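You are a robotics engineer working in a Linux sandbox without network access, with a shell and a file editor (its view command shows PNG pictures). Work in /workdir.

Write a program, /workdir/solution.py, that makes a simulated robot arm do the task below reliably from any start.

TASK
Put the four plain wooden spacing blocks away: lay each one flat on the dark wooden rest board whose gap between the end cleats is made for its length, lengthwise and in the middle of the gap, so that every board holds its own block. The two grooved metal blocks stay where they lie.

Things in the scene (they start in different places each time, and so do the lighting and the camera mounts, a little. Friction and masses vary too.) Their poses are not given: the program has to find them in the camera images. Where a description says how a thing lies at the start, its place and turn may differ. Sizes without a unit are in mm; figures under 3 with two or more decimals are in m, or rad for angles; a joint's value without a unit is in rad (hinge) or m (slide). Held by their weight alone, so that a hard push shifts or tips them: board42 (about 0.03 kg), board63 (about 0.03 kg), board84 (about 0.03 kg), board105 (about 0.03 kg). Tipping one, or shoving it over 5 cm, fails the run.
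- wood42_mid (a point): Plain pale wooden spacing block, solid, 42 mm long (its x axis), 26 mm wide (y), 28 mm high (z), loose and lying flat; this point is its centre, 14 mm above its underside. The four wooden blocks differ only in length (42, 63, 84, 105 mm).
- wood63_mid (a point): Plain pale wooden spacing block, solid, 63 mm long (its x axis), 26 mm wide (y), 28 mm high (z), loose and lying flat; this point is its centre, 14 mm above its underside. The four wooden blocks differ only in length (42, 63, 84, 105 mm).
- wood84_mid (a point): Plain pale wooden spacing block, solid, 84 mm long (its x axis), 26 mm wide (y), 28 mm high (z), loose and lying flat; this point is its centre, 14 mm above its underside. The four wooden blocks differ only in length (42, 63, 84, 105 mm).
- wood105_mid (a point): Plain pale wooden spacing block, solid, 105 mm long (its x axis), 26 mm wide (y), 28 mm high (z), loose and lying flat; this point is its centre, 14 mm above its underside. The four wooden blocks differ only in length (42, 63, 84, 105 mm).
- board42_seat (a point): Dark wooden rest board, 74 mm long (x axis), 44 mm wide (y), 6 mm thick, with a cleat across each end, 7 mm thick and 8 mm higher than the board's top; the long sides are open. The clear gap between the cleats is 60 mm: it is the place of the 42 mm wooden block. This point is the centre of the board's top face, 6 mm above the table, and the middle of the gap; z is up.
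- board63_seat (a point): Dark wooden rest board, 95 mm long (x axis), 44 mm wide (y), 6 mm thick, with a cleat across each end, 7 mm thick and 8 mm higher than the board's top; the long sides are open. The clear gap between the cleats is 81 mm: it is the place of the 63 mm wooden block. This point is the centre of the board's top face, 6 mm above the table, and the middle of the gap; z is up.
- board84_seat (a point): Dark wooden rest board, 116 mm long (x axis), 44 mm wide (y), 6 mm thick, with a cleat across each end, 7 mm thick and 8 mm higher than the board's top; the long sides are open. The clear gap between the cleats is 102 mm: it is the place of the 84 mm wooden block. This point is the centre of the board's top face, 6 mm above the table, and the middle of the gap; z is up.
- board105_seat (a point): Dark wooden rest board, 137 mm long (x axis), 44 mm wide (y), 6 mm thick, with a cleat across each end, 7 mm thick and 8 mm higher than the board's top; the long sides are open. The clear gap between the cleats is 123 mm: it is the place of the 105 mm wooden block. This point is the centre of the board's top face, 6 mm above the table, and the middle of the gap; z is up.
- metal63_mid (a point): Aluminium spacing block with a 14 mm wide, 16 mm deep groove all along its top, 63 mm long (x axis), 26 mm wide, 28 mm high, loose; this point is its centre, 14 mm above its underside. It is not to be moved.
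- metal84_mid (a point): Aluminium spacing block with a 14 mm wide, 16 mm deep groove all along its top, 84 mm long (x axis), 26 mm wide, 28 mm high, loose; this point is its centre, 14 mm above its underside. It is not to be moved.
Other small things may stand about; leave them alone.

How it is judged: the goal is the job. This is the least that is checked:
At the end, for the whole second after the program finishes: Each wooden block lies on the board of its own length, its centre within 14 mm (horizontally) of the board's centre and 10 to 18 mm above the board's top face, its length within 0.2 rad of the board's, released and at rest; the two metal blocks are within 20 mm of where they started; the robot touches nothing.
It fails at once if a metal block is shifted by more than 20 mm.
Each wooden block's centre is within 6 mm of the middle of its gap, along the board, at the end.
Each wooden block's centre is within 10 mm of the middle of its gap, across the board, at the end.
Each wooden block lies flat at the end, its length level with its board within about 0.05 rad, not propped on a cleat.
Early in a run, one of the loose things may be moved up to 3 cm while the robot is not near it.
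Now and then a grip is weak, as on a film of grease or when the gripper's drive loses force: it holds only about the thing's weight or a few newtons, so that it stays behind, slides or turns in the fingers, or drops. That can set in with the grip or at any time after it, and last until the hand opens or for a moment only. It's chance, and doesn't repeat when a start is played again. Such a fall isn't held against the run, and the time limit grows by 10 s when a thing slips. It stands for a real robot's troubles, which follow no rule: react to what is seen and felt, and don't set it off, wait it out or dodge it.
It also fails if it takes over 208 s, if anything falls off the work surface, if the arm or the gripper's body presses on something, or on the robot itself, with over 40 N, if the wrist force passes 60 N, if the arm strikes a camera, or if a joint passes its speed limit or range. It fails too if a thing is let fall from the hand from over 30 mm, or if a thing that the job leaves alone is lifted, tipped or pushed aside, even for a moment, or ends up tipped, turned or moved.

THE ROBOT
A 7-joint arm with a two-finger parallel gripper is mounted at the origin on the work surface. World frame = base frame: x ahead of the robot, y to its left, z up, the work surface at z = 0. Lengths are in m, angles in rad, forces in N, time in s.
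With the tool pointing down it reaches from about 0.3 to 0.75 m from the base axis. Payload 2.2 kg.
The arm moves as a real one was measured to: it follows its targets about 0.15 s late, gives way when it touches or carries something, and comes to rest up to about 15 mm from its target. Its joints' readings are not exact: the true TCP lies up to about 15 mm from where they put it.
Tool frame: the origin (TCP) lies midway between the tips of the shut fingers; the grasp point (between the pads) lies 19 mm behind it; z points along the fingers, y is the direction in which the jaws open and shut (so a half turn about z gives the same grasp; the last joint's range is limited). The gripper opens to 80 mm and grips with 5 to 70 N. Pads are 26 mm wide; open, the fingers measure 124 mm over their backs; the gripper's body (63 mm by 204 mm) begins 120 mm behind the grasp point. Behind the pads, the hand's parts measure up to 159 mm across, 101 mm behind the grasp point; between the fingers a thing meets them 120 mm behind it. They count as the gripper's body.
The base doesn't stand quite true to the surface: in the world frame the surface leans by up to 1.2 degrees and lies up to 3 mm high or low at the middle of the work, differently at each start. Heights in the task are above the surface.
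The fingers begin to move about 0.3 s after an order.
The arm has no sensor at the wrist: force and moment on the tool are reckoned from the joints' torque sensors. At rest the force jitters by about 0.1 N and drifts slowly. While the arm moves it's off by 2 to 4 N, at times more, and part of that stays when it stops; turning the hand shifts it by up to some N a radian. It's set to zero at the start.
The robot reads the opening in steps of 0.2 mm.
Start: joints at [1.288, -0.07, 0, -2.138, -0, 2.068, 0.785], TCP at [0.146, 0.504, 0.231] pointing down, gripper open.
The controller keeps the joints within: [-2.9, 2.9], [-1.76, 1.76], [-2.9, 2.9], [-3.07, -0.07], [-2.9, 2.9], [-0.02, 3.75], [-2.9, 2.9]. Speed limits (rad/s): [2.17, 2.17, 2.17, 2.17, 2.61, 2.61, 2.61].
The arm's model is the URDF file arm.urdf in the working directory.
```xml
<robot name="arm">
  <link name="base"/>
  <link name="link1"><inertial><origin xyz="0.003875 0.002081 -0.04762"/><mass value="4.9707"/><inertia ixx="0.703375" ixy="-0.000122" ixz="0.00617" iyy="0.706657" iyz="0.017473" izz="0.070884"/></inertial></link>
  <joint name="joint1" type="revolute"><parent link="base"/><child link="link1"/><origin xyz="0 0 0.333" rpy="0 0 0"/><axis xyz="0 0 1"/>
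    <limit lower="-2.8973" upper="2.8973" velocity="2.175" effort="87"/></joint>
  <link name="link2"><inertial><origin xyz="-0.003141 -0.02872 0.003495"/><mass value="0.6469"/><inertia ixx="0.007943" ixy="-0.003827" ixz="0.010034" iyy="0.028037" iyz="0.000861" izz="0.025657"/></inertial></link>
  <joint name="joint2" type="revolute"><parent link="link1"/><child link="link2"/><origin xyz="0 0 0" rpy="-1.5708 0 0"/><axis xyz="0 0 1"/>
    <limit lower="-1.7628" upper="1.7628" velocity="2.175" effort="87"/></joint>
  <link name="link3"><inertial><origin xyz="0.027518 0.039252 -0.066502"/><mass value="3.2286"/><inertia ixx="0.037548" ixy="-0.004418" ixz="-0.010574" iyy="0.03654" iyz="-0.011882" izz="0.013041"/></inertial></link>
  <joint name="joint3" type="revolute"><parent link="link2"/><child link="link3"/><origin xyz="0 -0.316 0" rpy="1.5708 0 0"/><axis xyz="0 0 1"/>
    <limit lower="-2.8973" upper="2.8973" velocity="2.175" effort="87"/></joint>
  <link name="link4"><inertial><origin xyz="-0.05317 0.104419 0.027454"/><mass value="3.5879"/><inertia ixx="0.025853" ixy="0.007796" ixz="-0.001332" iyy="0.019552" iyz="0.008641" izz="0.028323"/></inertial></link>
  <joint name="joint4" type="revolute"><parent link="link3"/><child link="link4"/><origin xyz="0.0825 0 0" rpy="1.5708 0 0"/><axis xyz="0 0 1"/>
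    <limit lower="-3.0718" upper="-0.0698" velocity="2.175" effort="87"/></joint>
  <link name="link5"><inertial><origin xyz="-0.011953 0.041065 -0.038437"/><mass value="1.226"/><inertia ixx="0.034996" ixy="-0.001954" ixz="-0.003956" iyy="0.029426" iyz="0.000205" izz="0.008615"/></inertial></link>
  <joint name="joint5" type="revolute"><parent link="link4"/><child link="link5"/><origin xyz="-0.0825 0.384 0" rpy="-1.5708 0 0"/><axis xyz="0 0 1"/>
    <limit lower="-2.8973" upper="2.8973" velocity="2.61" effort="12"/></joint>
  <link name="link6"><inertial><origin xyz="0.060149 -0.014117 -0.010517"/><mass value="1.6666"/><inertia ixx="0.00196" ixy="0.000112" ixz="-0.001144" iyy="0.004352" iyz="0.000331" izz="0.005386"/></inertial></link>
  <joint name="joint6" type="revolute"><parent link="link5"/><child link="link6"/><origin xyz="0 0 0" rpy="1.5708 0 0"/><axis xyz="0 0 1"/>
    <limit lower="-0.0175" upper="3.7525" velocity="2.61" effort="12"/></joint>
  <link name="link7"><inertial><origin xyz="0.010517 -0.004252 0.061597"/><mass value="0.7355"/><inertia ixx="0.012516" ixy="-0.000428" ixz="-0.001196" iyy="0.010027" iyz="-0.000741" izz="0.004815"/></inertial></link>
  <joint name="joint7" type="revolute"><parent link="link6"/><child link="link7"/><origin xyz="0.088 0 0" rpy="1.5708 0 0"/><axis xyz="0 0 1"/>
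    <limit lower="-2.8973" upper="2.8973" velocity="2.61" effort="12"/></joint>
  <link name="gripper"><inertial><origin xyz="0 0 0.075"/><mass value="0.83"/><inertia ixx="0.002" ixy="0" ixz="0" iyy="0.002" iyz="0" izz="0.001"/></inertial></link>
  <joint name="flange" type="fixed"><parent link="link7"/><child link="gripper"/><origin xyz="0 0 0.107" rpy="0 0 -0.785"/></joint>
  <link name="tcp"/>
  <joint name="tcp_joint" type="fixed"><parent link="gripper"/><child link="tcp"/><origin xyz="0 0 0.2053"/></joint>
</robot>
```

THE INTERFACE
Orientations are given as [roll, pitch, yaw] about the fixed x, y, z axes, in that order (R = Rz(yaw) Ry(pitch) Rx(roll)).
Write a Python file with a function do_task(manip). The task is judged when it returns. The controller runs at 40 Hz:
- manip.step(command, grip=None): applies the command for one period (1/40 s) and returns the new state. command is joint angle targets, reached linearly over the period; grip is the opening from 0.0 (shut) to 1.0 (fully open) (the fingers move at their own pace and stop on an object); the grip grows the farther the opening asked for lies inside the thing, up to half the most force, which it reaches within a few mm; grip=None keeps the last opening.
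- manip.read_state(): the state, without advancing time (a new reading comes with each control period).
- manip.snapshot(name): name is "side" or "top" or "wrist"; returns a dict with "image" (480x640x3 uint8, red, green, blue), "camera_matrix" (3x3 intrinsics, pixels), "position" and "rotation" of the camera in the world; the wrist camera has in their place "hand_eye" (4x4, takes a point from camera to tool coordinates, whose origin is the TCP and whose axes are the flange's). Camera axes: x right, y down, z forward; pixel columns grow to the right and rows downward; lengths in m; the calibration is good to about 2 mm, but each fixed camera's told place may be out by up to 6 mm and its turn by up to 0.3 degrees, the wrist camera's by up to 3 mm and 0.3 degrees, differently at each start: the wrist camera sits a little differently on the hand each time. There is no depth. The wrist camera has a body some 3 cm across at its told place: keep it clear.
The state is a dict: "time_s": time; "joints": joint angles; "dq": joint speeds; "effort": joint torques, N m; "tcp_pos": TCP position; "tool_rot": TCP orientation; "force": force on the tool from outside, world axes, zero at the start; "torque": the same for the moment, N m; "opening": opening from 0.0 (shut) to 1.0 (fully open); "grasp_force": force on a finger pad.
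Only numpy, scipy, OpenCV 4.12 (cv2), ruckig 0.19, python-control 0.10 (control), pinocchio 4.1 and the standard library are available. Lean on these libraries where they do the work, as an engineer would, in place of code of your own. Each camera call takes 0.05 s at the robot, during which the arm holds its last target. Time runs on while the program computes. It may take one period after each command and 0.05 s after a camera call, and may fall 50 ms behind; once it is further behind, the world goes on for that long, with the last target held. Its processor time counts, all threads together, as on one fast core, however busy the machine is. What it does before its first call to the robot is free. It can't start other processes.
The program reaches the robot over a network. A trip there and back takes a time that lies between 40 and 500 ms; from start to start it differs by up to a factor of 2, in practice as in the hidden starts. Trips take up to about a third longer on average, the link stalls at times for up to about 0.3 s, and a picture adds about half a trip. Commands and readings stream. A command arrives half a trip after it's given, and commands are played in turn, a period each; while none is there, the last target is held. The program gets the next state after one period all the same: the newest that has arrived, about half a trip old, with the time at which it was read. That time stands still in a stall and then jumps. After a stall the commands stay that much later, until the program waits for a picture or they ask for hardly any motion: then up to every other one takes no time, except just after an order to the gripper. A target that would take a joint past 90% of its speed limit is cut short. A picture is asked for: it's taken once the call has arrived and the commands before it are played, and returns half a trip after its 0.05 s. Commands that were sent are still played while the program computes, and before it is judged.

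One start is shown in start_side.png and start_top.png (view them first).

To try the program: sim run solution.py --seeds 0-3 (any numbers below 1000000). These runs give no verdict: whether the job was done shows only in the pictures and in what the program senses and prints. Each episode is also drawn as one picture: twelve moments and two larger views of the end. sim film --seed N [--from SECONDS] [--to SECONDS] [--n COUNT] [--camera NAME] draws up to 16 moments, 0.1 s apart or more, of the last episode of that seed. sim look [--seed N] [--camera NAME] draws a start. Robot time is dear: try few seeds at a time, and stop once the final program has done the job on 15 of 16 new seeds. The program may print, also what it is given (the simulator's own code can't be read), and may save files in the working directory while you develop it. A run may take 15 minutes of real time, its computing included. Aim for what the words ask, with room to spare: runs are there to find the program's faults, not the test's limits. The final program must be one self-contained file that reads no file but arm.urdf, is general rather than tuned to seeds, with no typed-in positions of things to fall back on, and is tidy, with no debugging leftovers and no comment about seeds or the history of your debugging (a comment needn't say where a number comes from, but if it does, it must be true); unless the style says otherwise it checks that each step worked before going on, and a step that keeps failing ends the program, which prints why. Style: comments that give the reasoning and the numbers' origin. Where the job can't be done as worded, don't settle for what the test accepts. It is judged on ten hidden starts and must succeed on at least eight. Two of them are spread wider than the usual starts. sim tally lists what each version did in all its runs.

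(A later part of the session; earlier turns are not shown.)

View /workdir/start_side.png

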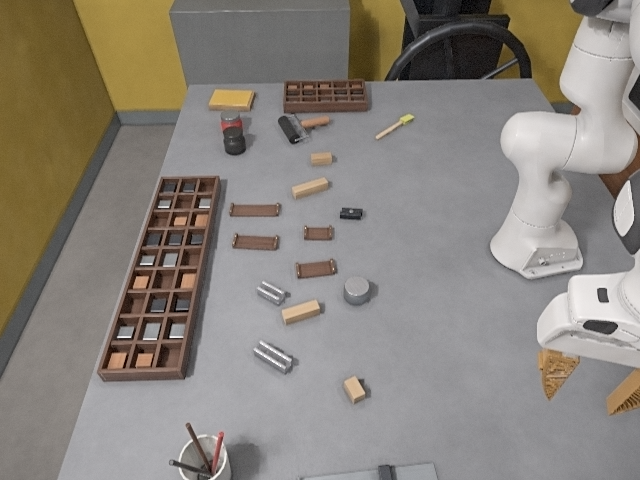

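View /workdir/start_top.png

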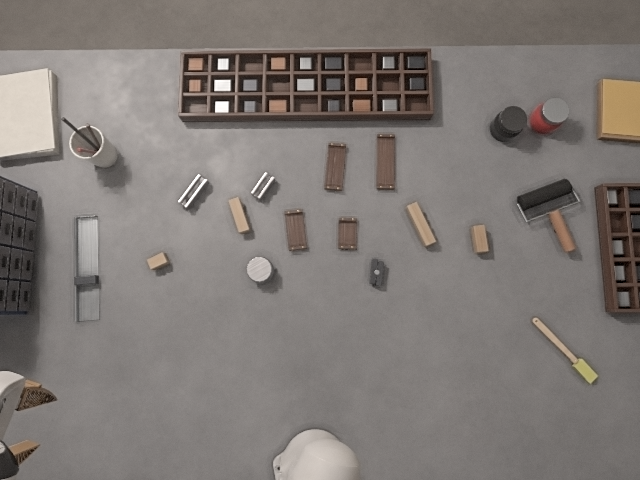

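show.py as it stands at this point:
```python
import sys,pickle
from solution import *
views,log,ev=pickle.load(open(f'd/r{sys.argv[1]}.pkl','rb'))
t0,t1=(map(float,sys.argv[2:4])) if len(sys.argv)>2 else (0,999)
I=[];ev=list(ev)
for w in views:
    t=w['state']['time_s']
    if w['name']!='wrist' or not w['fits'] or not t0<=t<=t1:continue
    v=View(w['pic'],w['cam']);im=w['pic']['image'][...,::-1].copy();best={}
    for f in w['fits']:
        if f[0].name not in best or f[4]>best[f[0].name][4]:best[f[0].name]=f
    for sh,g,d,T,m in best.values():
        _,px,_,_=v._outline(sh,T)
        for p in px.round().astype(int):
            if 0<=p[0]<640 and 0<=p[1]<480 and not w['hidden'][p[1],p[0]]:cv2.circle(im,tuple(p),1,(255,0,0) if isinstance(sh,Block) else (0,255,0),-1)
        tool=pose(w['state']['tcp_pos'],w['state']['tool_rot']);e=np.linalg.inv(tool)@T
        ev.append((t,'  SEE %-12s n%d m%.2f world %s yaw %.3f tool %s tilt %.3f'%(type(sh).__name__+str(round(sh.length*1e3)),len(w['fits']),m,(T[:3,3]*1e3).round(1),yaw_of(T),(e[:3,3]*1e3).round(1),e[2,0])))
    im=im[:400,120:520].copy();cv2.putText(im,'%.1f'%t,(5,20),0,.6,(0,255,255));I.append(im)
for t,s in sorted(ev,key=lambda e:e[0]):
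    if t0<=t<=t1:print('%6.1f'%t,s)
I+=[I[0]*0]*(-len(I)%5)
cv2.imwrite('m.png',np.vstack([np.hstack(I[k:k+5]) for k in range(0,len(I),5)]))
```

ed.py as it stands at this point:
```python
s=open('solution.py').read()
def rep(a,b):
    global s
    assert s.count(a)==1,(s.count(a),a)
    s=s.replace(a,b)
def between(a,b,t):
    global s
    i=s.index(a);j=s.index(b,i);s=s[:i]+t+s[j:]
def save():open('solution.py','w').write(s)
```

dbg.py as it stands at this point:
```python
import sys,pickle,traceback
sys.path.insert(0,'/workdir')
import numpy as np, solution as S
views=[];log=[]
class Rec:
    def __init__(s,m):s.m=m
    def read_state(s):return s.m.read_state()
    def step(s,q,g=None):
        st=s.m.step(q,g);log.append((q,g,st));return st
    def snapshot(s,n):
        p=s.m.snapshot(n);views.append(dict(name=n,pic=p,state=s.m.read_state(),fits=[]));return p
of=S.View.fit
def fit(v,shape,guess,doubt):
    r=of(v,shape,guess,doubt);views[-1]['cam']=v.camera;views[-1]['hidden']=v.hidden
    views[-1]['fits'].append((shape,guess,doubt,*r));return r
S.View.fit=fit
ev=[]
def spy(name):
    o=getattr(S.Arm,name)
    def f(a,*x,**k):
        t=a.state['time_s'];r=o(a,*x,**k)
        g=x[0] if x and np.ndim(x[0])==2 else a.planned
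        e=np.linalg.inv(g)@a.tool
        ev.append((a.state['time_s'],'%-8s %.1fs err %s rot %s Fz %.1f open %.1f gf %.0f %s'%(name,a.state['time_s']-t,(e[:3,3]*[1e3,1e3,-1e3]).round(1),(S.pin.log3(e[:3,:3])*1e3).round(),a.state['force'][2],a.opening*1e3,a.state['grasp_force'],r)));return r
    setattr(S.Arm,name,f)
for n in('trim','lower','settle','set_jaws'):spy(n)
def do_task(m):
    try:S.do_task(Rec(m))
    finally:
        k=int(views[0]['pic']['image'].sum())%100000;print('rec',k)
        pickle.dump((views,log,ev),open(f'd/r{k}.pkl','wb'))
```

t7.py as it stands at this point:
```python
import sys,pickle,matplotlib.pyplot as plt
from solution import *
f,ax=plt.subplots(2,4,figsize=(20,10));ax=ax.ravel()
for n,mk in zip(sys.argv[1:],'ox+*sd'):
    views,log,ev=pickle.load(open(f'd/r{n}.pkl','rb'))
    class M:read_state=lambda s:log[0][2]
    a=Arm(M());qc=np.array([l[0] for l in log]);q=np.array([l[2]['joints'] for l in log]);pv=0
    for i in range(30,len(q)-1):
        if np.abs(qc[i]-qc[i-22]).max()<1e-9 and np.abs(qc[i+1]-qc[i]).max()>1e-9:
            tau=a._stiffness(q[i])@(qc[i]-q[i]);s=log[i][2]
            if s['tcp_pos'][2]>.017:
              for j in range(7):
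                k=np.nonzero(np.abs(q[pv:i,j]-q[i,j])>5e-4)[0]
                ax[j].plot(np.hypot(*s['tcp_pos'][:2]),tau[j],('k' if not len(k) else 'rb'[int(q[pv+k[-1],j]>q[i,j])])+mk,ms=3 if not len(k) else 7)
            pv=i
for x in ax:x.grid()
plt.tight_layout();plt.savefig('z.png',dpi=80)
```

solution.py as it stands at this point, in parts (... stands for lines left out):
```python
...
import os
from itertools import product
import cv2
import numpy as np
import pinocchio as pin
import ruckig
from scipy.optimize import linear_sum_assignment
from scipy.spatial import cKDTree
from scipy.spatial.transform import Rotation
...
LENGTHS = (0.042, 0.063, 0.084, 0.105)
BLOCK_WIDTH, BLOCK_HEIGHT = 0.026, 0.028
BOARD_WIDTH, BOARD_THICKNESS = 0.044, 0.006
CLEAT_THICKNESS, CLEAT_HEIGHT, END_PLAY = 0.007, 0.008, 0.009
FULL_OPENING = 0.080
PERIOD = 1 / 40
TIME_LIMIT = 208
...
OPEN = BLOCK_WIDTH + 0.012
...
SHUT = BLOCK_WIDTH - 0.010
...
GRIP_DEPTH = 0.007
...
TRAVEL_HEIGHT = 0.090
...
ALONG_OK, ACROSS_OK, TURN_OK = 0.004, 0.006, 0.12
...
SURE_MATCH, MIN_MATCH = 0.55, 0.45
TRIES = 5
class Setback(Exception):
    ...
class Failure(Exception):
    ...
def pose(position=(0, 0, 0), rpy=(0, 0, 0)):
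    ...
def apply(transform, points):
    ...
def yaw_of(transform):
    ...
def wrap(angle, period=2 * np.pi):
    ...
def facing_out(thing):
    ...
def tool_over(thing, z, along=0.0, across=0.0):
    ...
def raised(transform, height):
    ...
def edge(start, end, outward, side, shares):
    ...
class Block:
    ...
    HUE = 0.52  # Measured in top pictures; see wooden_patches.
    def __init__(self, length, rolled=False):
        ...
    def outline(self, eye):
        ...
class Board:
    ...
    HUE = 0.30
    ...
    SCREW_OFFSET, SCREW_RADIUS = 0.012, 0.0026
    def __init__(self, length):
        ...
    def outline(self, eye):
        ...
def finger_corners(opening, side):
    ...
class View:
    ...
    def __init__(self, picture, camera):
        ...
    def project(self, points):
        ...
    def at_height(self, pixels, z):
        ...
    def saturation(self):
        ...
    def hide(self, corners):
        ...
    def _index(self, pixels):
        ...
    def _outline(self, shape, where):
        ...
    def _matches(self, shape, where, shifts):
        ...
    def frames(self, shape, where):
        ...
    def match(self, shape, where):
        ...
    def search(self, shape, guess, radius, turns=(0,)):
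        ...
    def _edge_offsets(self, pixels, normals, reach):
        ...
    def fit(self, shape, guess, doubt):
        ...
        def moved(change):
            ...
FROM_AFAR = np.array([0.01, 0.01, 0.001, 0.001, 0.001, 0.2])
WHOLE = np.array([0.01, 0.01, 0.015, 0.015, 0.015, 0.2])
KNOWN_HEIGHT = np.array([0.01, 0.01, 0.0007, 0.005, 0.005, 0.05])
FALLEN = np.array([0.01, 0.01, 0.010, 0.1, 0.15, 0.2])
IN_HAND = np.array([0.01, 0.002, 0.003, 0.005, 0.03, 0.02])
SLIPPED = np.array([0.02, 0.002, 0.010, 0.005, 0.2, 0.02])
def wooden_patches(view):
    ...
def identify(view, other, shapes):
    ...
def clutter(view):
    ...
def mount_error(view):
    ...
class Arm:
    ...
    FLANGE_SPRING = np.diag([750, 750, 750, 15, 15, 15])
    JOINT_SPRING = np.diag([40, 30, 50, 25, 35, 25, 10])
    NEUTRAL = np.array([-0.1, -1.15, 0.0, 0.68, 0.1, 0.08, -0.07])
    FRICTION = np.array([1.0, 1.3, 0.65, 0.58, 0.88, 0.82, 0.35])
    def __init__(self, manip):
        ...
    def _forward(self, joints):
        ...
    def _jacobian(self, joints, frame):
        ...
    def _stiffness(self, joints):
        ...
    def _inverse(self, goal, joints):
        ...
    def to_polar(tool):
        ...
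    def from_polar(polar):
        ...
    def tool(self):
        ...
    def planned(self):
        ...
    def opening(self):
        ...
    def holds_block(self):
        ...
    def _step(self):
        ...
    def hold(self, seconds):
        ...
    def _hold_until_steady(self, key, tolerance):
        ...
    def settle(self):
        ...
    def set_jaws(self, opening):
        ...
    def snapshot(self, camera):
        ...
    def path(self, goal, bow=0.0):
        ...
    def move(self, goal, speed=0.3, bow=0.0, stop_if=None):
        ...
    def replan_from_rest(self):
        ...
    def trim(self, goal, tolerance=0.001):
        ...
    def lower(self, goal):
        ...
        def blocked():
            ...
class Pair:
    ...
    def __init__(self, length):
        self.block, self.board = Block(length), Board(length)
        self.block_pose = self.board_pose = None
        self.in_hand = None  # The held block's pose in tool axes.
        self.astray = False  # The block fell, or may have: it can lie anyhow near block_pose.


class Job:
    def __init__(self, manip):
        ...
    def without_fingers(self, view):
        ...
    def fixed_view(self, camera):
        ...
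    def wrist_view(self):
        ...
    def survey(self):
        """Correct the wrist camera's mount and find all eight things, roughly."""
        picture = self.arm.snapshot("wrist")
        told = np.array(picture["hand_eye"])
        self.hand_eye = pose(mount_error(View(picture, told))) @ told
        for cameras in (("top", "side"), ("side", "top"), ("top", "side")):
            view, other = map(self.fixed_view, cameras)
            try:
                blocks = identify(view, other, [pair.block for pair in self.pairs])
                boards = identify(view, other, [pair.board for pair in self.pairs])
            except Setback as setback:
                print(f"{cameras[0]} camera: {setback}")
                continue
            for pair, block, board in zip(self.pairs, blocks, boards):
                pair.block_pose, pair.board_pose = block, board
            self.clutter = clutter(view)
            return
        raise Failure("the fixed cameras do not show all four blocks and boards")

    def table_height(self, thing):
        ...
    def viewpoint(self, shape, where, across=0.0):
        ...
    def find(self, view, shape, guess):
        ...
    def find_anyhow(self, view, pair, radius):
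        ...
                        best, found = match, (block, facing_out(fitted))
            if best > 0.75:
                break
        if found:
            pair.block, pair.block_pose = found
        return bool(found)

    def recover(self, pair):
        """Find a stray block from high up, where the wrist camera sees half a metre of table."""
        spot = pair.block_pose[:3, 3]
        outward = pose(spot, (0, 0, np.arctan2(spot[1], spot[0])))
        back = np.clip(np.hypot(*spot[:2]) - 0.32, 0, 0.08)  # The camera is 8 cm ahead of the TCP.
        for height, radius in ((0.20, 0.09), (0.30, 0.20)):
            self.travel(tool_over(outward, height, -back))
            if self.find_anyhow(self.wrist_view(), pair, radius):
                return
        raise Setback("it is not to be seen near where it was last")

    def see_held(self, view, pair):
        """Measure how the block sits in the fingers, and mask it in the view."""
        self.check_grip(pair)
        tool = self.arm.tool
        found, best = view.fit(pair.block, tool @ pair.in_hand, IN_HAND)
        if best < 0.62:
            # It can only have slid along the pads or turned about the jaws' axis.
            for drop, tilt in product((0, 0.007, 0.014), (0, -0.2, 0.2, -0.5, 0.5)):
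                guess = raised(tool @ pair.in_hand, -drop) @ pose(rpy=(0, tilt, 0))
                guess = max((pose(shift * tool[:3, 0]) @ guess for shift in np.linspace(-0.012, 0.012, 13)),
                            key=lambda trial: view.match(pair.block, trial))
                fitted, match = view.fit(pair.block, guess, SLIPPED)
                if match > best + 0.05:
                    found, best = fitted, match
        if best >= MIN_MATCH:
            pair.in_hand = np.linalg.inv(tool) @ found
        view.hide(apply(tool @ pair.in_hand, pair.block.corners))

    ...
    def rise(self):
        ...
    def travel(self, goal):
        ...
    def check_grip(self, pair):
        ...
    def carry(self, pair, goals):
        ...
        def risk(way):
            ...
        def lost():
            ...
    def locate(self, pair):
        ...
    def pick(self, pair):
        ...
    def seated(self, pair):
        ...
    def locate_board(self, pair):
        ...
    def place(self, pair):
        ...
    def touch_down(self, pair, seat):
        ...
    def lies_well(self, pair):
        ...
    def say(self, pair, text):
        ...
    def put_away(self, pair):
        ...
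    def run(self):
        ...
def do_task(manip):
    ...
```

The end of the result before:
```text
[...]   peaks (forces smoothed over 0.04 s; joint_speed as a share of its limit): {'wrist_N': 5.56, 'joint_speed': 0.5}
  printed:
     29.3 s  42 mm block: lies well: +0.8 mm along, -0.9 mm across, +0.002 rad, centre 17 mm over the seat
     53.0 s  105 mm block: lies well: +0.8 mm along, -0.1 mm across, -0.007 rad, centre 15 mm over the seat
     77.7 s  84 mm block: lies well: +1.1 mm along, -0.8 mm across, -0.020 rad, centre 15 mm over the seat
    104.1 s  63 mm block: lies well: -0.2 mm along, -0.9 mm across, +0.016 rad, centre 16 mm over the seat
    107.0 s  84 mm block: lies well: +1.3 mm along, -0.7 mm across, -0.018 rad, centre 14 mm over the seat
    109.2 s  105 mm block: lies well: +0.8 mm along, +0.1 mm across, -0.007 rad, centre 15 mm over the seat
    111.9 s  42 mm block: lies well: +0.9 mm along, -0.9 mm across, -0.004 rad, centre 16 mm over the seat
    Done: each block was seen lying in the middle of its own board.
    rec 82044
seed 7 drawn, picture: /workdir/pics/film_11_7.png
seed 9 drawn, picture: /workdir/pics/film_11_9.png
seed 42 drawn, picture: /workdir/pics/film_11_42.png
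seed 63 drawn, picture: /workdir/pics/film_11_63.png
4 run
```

```bash
cd /workdir; for r in 99120 40174 63600 82044; do python3 show.py $r > d/o$r.txt; grep "lower" d/o$r.txt | cut -c1-75; grep -oE "(Block|Board)[0-9]+ +n[0-9]+ m[0-9.]+" d/o$r.txt | sort -k3 | head -4 | xargs; done
cat > t9.py <<'E'
import sys,pickle,matplotlib.pyplot as plt
from solution import *
import solution as S
o=S.linear_sum_assignment
def lsa(s,**k):
    r=o(s,**k);t=s.copy();t[r]=0;S.r=(s[r].min().round(2),(s[r]-t.max(1)).min().round(2));return r
S.linear_sum_assignment=lsa
f,ax=plt.subplots(4,2,figsize=(20,18))
for n,a in zip(sys.argv[1:],ax):
    views,log,ev=pickle.load(open(f'd/r{n}.pkl','rb'))
    V=[]
    for w in views[1:3]:
        p=w['pic'];v=View(p,pose(p['position'],p['rotation']));V.append(v)
        for k in(-1,1):v.hide(apply(pose(w['state']['tcp_pos'],w['state']['tool_rot']),finger_corners(.08,k)))
    for vv in (V,V[::-1]):
      for c in(Block,Board):
        try:identify(*vv,[c(l) for l in LENGTHS]);print(*S.r,end=' | ')
        except Setback as e:print(e)
    print(views[2]['state']['time_s']-views[1]['state']['time_s'])
    c=clutter(V[0]);a[0].plot(-c[:,1],c[:,0],'k.',ms=2)
    p=np.array([l[2]['tcp_pos'] for l in log]);t=np.array([l[2]['time_s'] for l in log]);h=np.array([l[2]['grasp_force']>5 for l in log])
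    a[0].plot(-p[:,1],p[:,0],'c',lw=.7);a[0].plot(-p[h,1],p[h,0],'r.',ms=2);a[0].axis([-.7,.7,.15,.9]);a[1].plot(t,p[:,2]);a[1].grid()
plt.tight_layout();plt.savefig('z.png',dpi=80)
E
python3 t9.py 99120 40174 63600 82044
```

View /workdir/z.png

```text
   9.8 lower    2.1s err [-0.4  1.6  0.3] rot [-3. -1.  0.] Fz 2.2 open 38.
  20.1 lower    1.6s err [-1.3  0.3  0.5] rot [ 0.  1. -0.] Fz -0.1 open 23
  34.3 lower    2.0s err [-1.5  0.7  0.9] rot [-1. -1.  0.] Fz 1.7 open 38.
  44.8 lower    1.6s err [-0.5  0.4 -0. ] rot [-0. -2.  0.] Fz -0.2 open 23
  57.8 lower    2.0s err [-1.3  1.   0.4] rot [-2. -1.  0.] Fz 0.2 open 38.
  68.7 lower    1.5s err [-1.2 -0.8  0.6] rot [ 1. -0. -0.] Fz 1.2 open 23.
  82.8 lower    2.0s err [-1.6  0.4  0.5] rot [-0. -1. -0.] Fz -0.3 open 38
  93.5 lower    1.5s err [-0.5  0.2  0.1] rot [-0. -3.  1.] Fz 1.3 open 23.
Board116 n2 m0.67 Board137 n2 m0.68 Board74 n2 m0.70 Block42 n2 m0.71
  10.0 lower    2.0s err [-0.5  0.3 -0.2] rot [1. 0. 1.] Fz 0.4 open 38.0 g
  21.7 lower    1.5s err [-0.9 -0.6  0.2] rot [ 0.  0. -0.] Fz -0.8 open 23
  34.5 lower    2.0s err [-0.1 -0.   0.2] rot [ 0. -1.  0.] Fz 1.7 open 38.
  44.3 lower    1.5s err [-0.8  0.2  0.9] rot [ 0. -1. -0.] Fz -0.8 open 23
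  57.6 lower    2.1s err [ 0.1 -0.1  0.3] rot [ 0. -0.  0.] Fz -0.4 open 38
  67.8 lower    1.5s err [-1.2 -1.1  0.7] rot [-0.  1. -0.] Fz -1.0 open 23
  83.0 lower    2.0s err [-0.5  1.5  0.8] rot [ 0. -0. -1.] Fz 1.8 open 38.
  93.9 lower    1.7s err [-1.1 -0.4  0.4] rot [ 1. -0. -0.] Fz -0.2 open 23
Board74 n2 m0.61 Board116 n2 m0.64 Board95 n2 m0.64 Board137 n2 m0.68
  10.0 lower    2.0s err [-0.6  0.3  0. ] rot [ 0. -0.  1.] Fz 0.1 open 38.
  21.0 lower    1.5s err [-1.  -0.4  0.5] rot [-0.  0. -0.] Fz -0.4 open 23
  34.2 lower    1.9s err [-1.3 -0.1  0.6] rot [-0. -1.  0.] Fz 1.6 open 38.
  44.5 lower    1.5s err [-0.2 -0.3 -0.7] rot [ 1. -1. -0.] Fz 0.1 open 23.
  58.0 lower    2.1s err [-0.5  1.5  0.8] rot [ 0. -0.  0.] Fz 1.8 open 38.
  70.5 lower    1.5s err [-0.7  1.4 -0. ] rot [-2. -2.  1.] Fz -1.3 open 24
  85.4 lower    1.9s err [-0.9  0.5  0.4] rot [-1. -0.  0.] Fz -0.1 open 38
  98.4 lower    1.5s err [ 0.2 -0.2  0.4] rot [ 1. -1.  0.] Fz 0.4 open 23.
Board95 n2 m0.65 Block42 n2 m0.70 Block42 n2 m0.70 Board74 n2 m0.70
  10.4 lower    2.1s err [-1.5  0.4  0.7] rot [ 0. -1.  0.] Fz -1.3 open 38
  21.7 lower    1.6s err [-1.5 -0.1  1. ] rot [ 0. -1. -0.] Fz -2.3 open 23
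  37.4 lower    2.1s err [ 0.1 -0.4  0.9] rot [ 1. -1. -0.] Fz 0.2 open 38.
  47.6 lower    1.6s err [-0.6  0.6  0.2] rot [-1. -3.  0.] Fz 0.3 open 23.
  60.8 lower    2.2s err [-2.   0.8  0.8] rot [-1. -1. -0.] Fz 0.3 open 38.
  71.2 lower    1.6s err [-1.1  0.1  0.1] rot [ 0. -1.  0.] Fz -1.4 open 23
  85.7 lower    2.1s err [-1.1  0.9  0.2] rot [-2. -1.  1.] Fz -2.4 open 38
  97.7 lower    1.6s err [-1.1  1.5  0.3] rot [-1. -2.  1.] Fz -0.3 open 23
Block42 n17 m0.63 Block42 n2 m0.64 Board95 n5 m0.66 Board137 n2 m0.68
0.81 0.4 | 0.78 0.28 | 0.8 0.33 | 0.76 0.31 | 0.4667000000000001
0.77 0.43 | 0.8 0.25 | 0.77 0.39 | 0.78 0.31 | 0.43330000000000013
0.79 0.41 | 0.79 0.24 | 0.79 0.38 | 0.74 0.21 | 0.3833000000000001
0.73 0.27 | 0.66 0.25 | 0.6 0.28 | the board for the 42 mm block is not to be seen
0.5333999999999999
```

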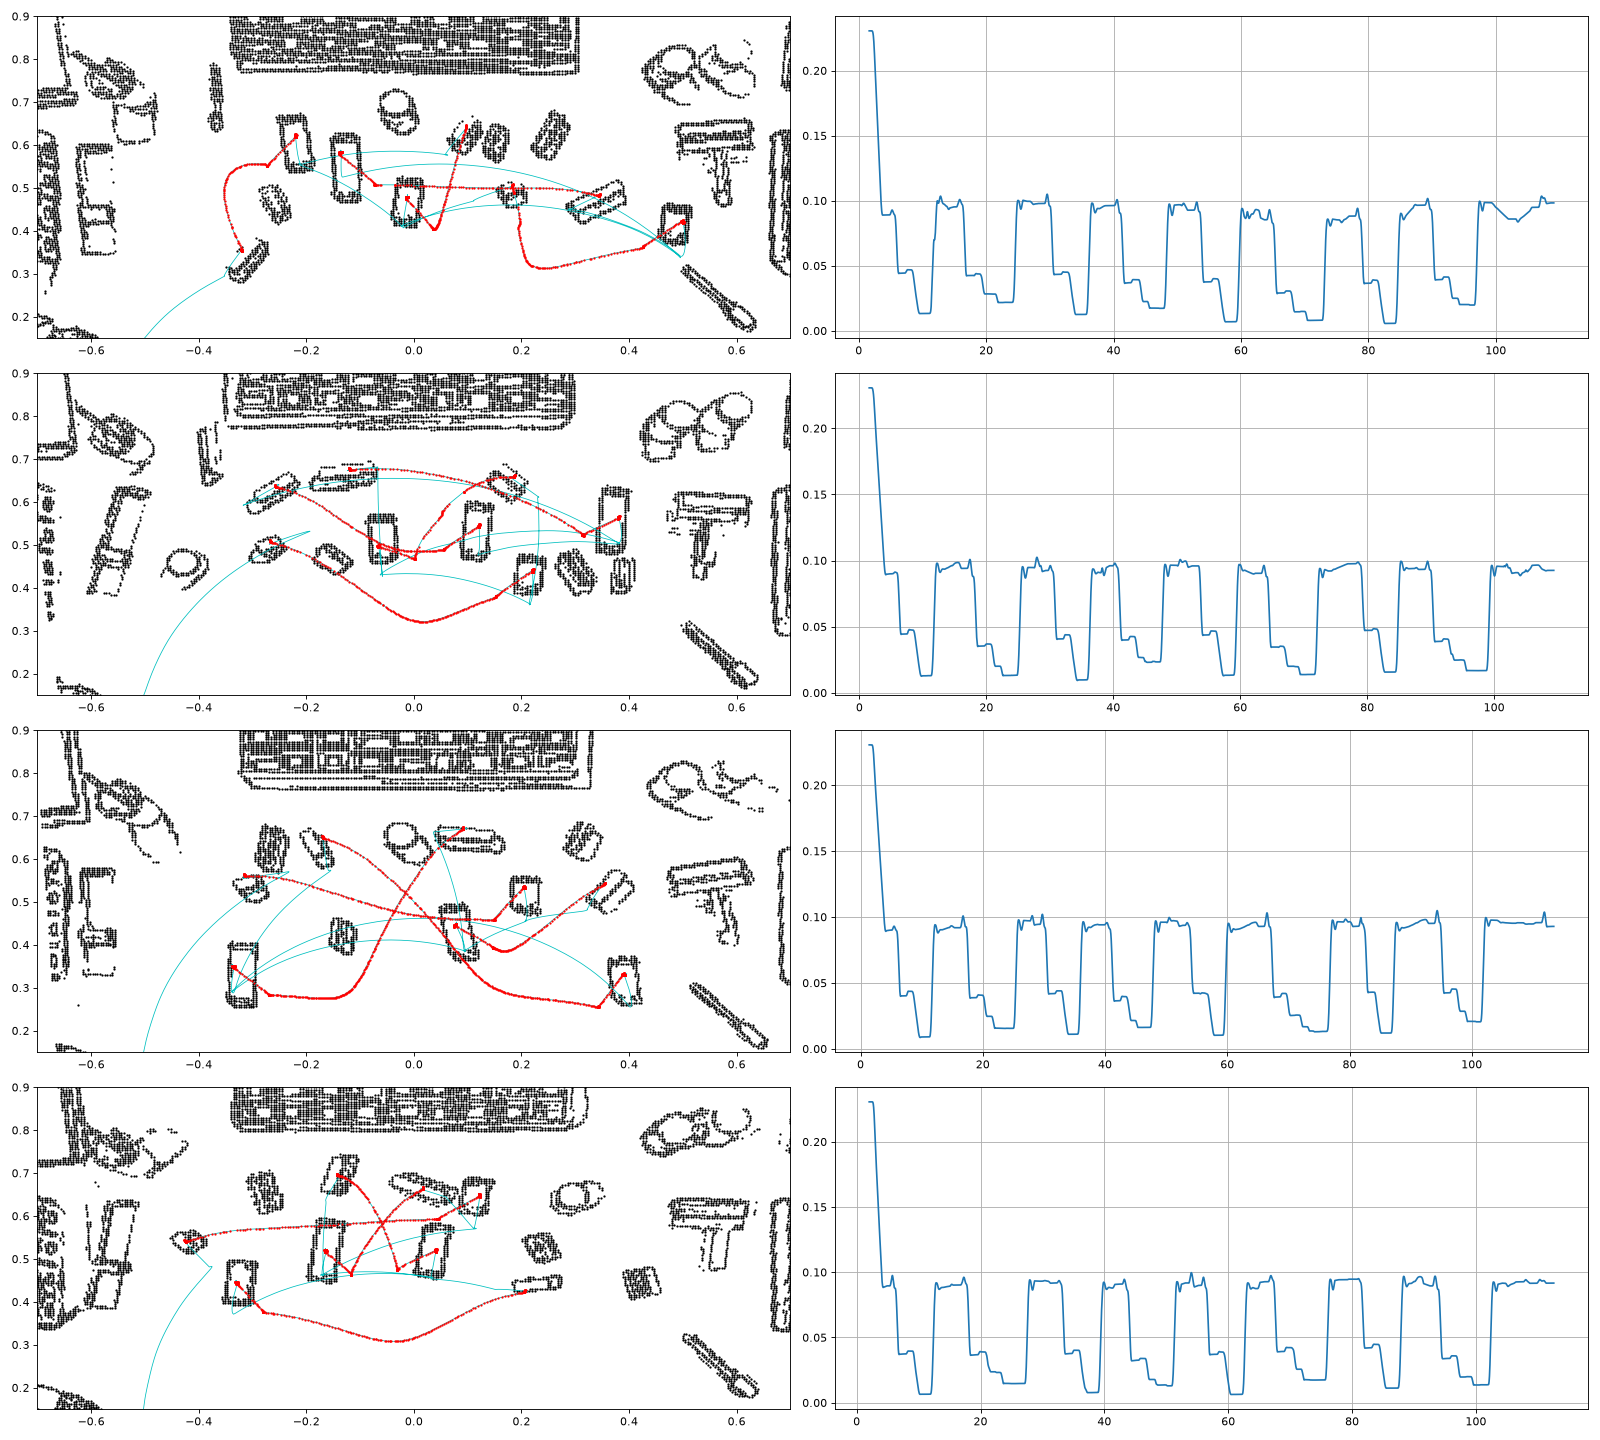

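```bash
cd /workdir; python3 - <<'E'
from ed import *
between("    def recover(","    def see_held",'''    def recover(self, pair):
        """Find a stray block from high up: where it was last, then back along the way it came."""
        last = pair.block_pose[:3, 3]
        stops = 1 + round(np.linalg.norm(pair.came_from - last) / 0.25)
        looks = [(last, 0.20, 0.09)]
        looks += [(spot, 0.30, 0.20) for spot in np.linspace(last, pair.came_from, stops)]
        for spot, height, radius in looks:
            reach = np.clip(np.hypot(*spot[:2]) - 0.08, 0.32, 0.65)  # The camera is 8 cm ahead.
            self.travel(Arm.from_polar((reach, np.arctan2(spot[1], spot[0]), height, 0, 0, 0)))
            if self.find_anyhow(self.wrist_view(), pair, radius):
                return
        raise Setback("it is not to be seen anywhere along its way")

''')
rep("        self.in_hand = None  #","        self.came_from = None  # The block's place at the start.\n        self.in_hand = None  #")
rep("                pair.block_pose, pair.board_pose = block, board\n","                pair.block_pose, pair.board_pose, pair.came_from = block, board, block[:3, 3]\n")
save()
E
cat > dbg2.py <<'E'
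import sys;sys.path.insert(0,'/workdir')
import dbg,solution as S
from dbg import do_task
n={};op=S.Job.place;os_=S.Job.seated
OFF=[S.pose((.015,0,0)),S.pose((0,.012,0),(0,0,.5)),S.pose((0,-.028,0)),S.pose((-.014,0,0))]
def place(j,p):n[p]=n.get(p,0)+1;return op(j,p)
def seated(j,p):
    T=os_(j,p);i=list(n).index(p)
    return T@OFF[(i+round(p.block.length/.021))%4 if i else 0] if n[p]==1 and i<3 else T
S.Job.place=place;S.Job.seated=seated
E
sim run dbg2.py --seeds 2,53
python3 - <<'E'
from solution import *
import pickle
log,pics=pickle.load(open('d/p1.pkl','rb'))
V=[View(p,pose(p['position'],p['rotation'])) for p in pics[:2]]
im=cv2.resize(pics[1]['image'][...,::-1],None,fx=6,fy=6)
for z in np.arange(0,.081,.02):
    p=(V[1].project(V[0].at_height((203.5,257),z)[0]+[0.002,-.008,0])*6+2.5).astype(int);cv2.circle(im,tuple(p),3,(0,0,255),-1);cv2.putText(im,str(round(z*1e3)),tuple(p+8),0,.6,(0,0,255))
cv2.imwrite('z.png',im[p[1]-150:p[1]+300,p[0]-250:p[0]+250])
E
```

View /workdir/z.png

```text
seed 2: ran (172.21 s, 4.43 s of it while the program computed)
  peaks (forces smoothed over 0.04 s; joint_speed as a share of its limit): {'wrist_N': 11.12, 'joint_speed': 0.52}
  printed:
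     25.7 s  84 mm block: lies badly: +20.5 mm along, -0.3 mm across, -0.016 rad, centre 18 mm over the seat
     49.2 s  84 mm block: lies well: +0.9 mm along, -1.3 mm across, -0.001 rad, centre 14 mm over the seat
     71.3 s  42 mm block: lies badly: -9.6 mm along, -0.1 mm across, +0.000 rad, centre 22 mm over the seat
     95.7 s  42 mm block: lies well: +0.5 mm along, +0.6 mm across, +0.019 rad, centre 14 mm over the seat
    119.5 s  63 mm block: it is not to be seen on its board
    144.8 s  63 mm block: lies well: +0.9 mm along, -1.3 mm across, +0.019 rad, centre 16 mm over the seat
    169.9 s  105 mm block: lies well: -0.3 mm along, -1.1 mm across, -0.011 rad, centre 15 mm over the seat
    Done: each block was seen lying in the middle of its own board.
    rec 52593
seed 53: ran (197.82 s, 4.4 s of it while the program computed)
  peaks (forces smoothed over 0.04 s; joint_speed as a share of its limit): {'wrist_N': 13.81, 'joint_speed': 0.83}
  printed:
     28.7 s  105 mm block: lies badly: +16.4 mm along, +3.7 mm across, +0.001 rad, centre 21 mm over the seat
     52.9 s  105 mm block: lies well: +0.5 mm along, -1.2 mm across, -0.013 rad, centre 14 mm over the seat
     79.0 s  63 mm block: lies badly: +13.5 mm along, +1.5 mm across, +0.002 rad, centre 19 mm over the seat
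    103.2 s  63 mm block: lies well: +1.1 mm along, -1.0 mm across, +0.006 rad, centre 15 mm over the seat
    146.1 s  84 mm block: lies badly: -5.2 mm along, -0.3 mm across, -0.003 rad, centre 13 mm over the seat
    171.1 s  84 mm block: lies well: -0.9 mm along, -0.2 mm across, -0.009 rad, centre 13 mm over the seat
    195.5 s  42 mm block: lies well: +1.9 mm along, -0.4 mm across, -0.015 rad, centre 14 mm over the seat
    Done: each block was seen lying in the middle of its own board.
    rec 77857
seed 2 drawn, picture: /workdir/pics/film_13_2.png
seed 53 drawn, picture: /workdir/pics/film_13_53.png
2 run
```

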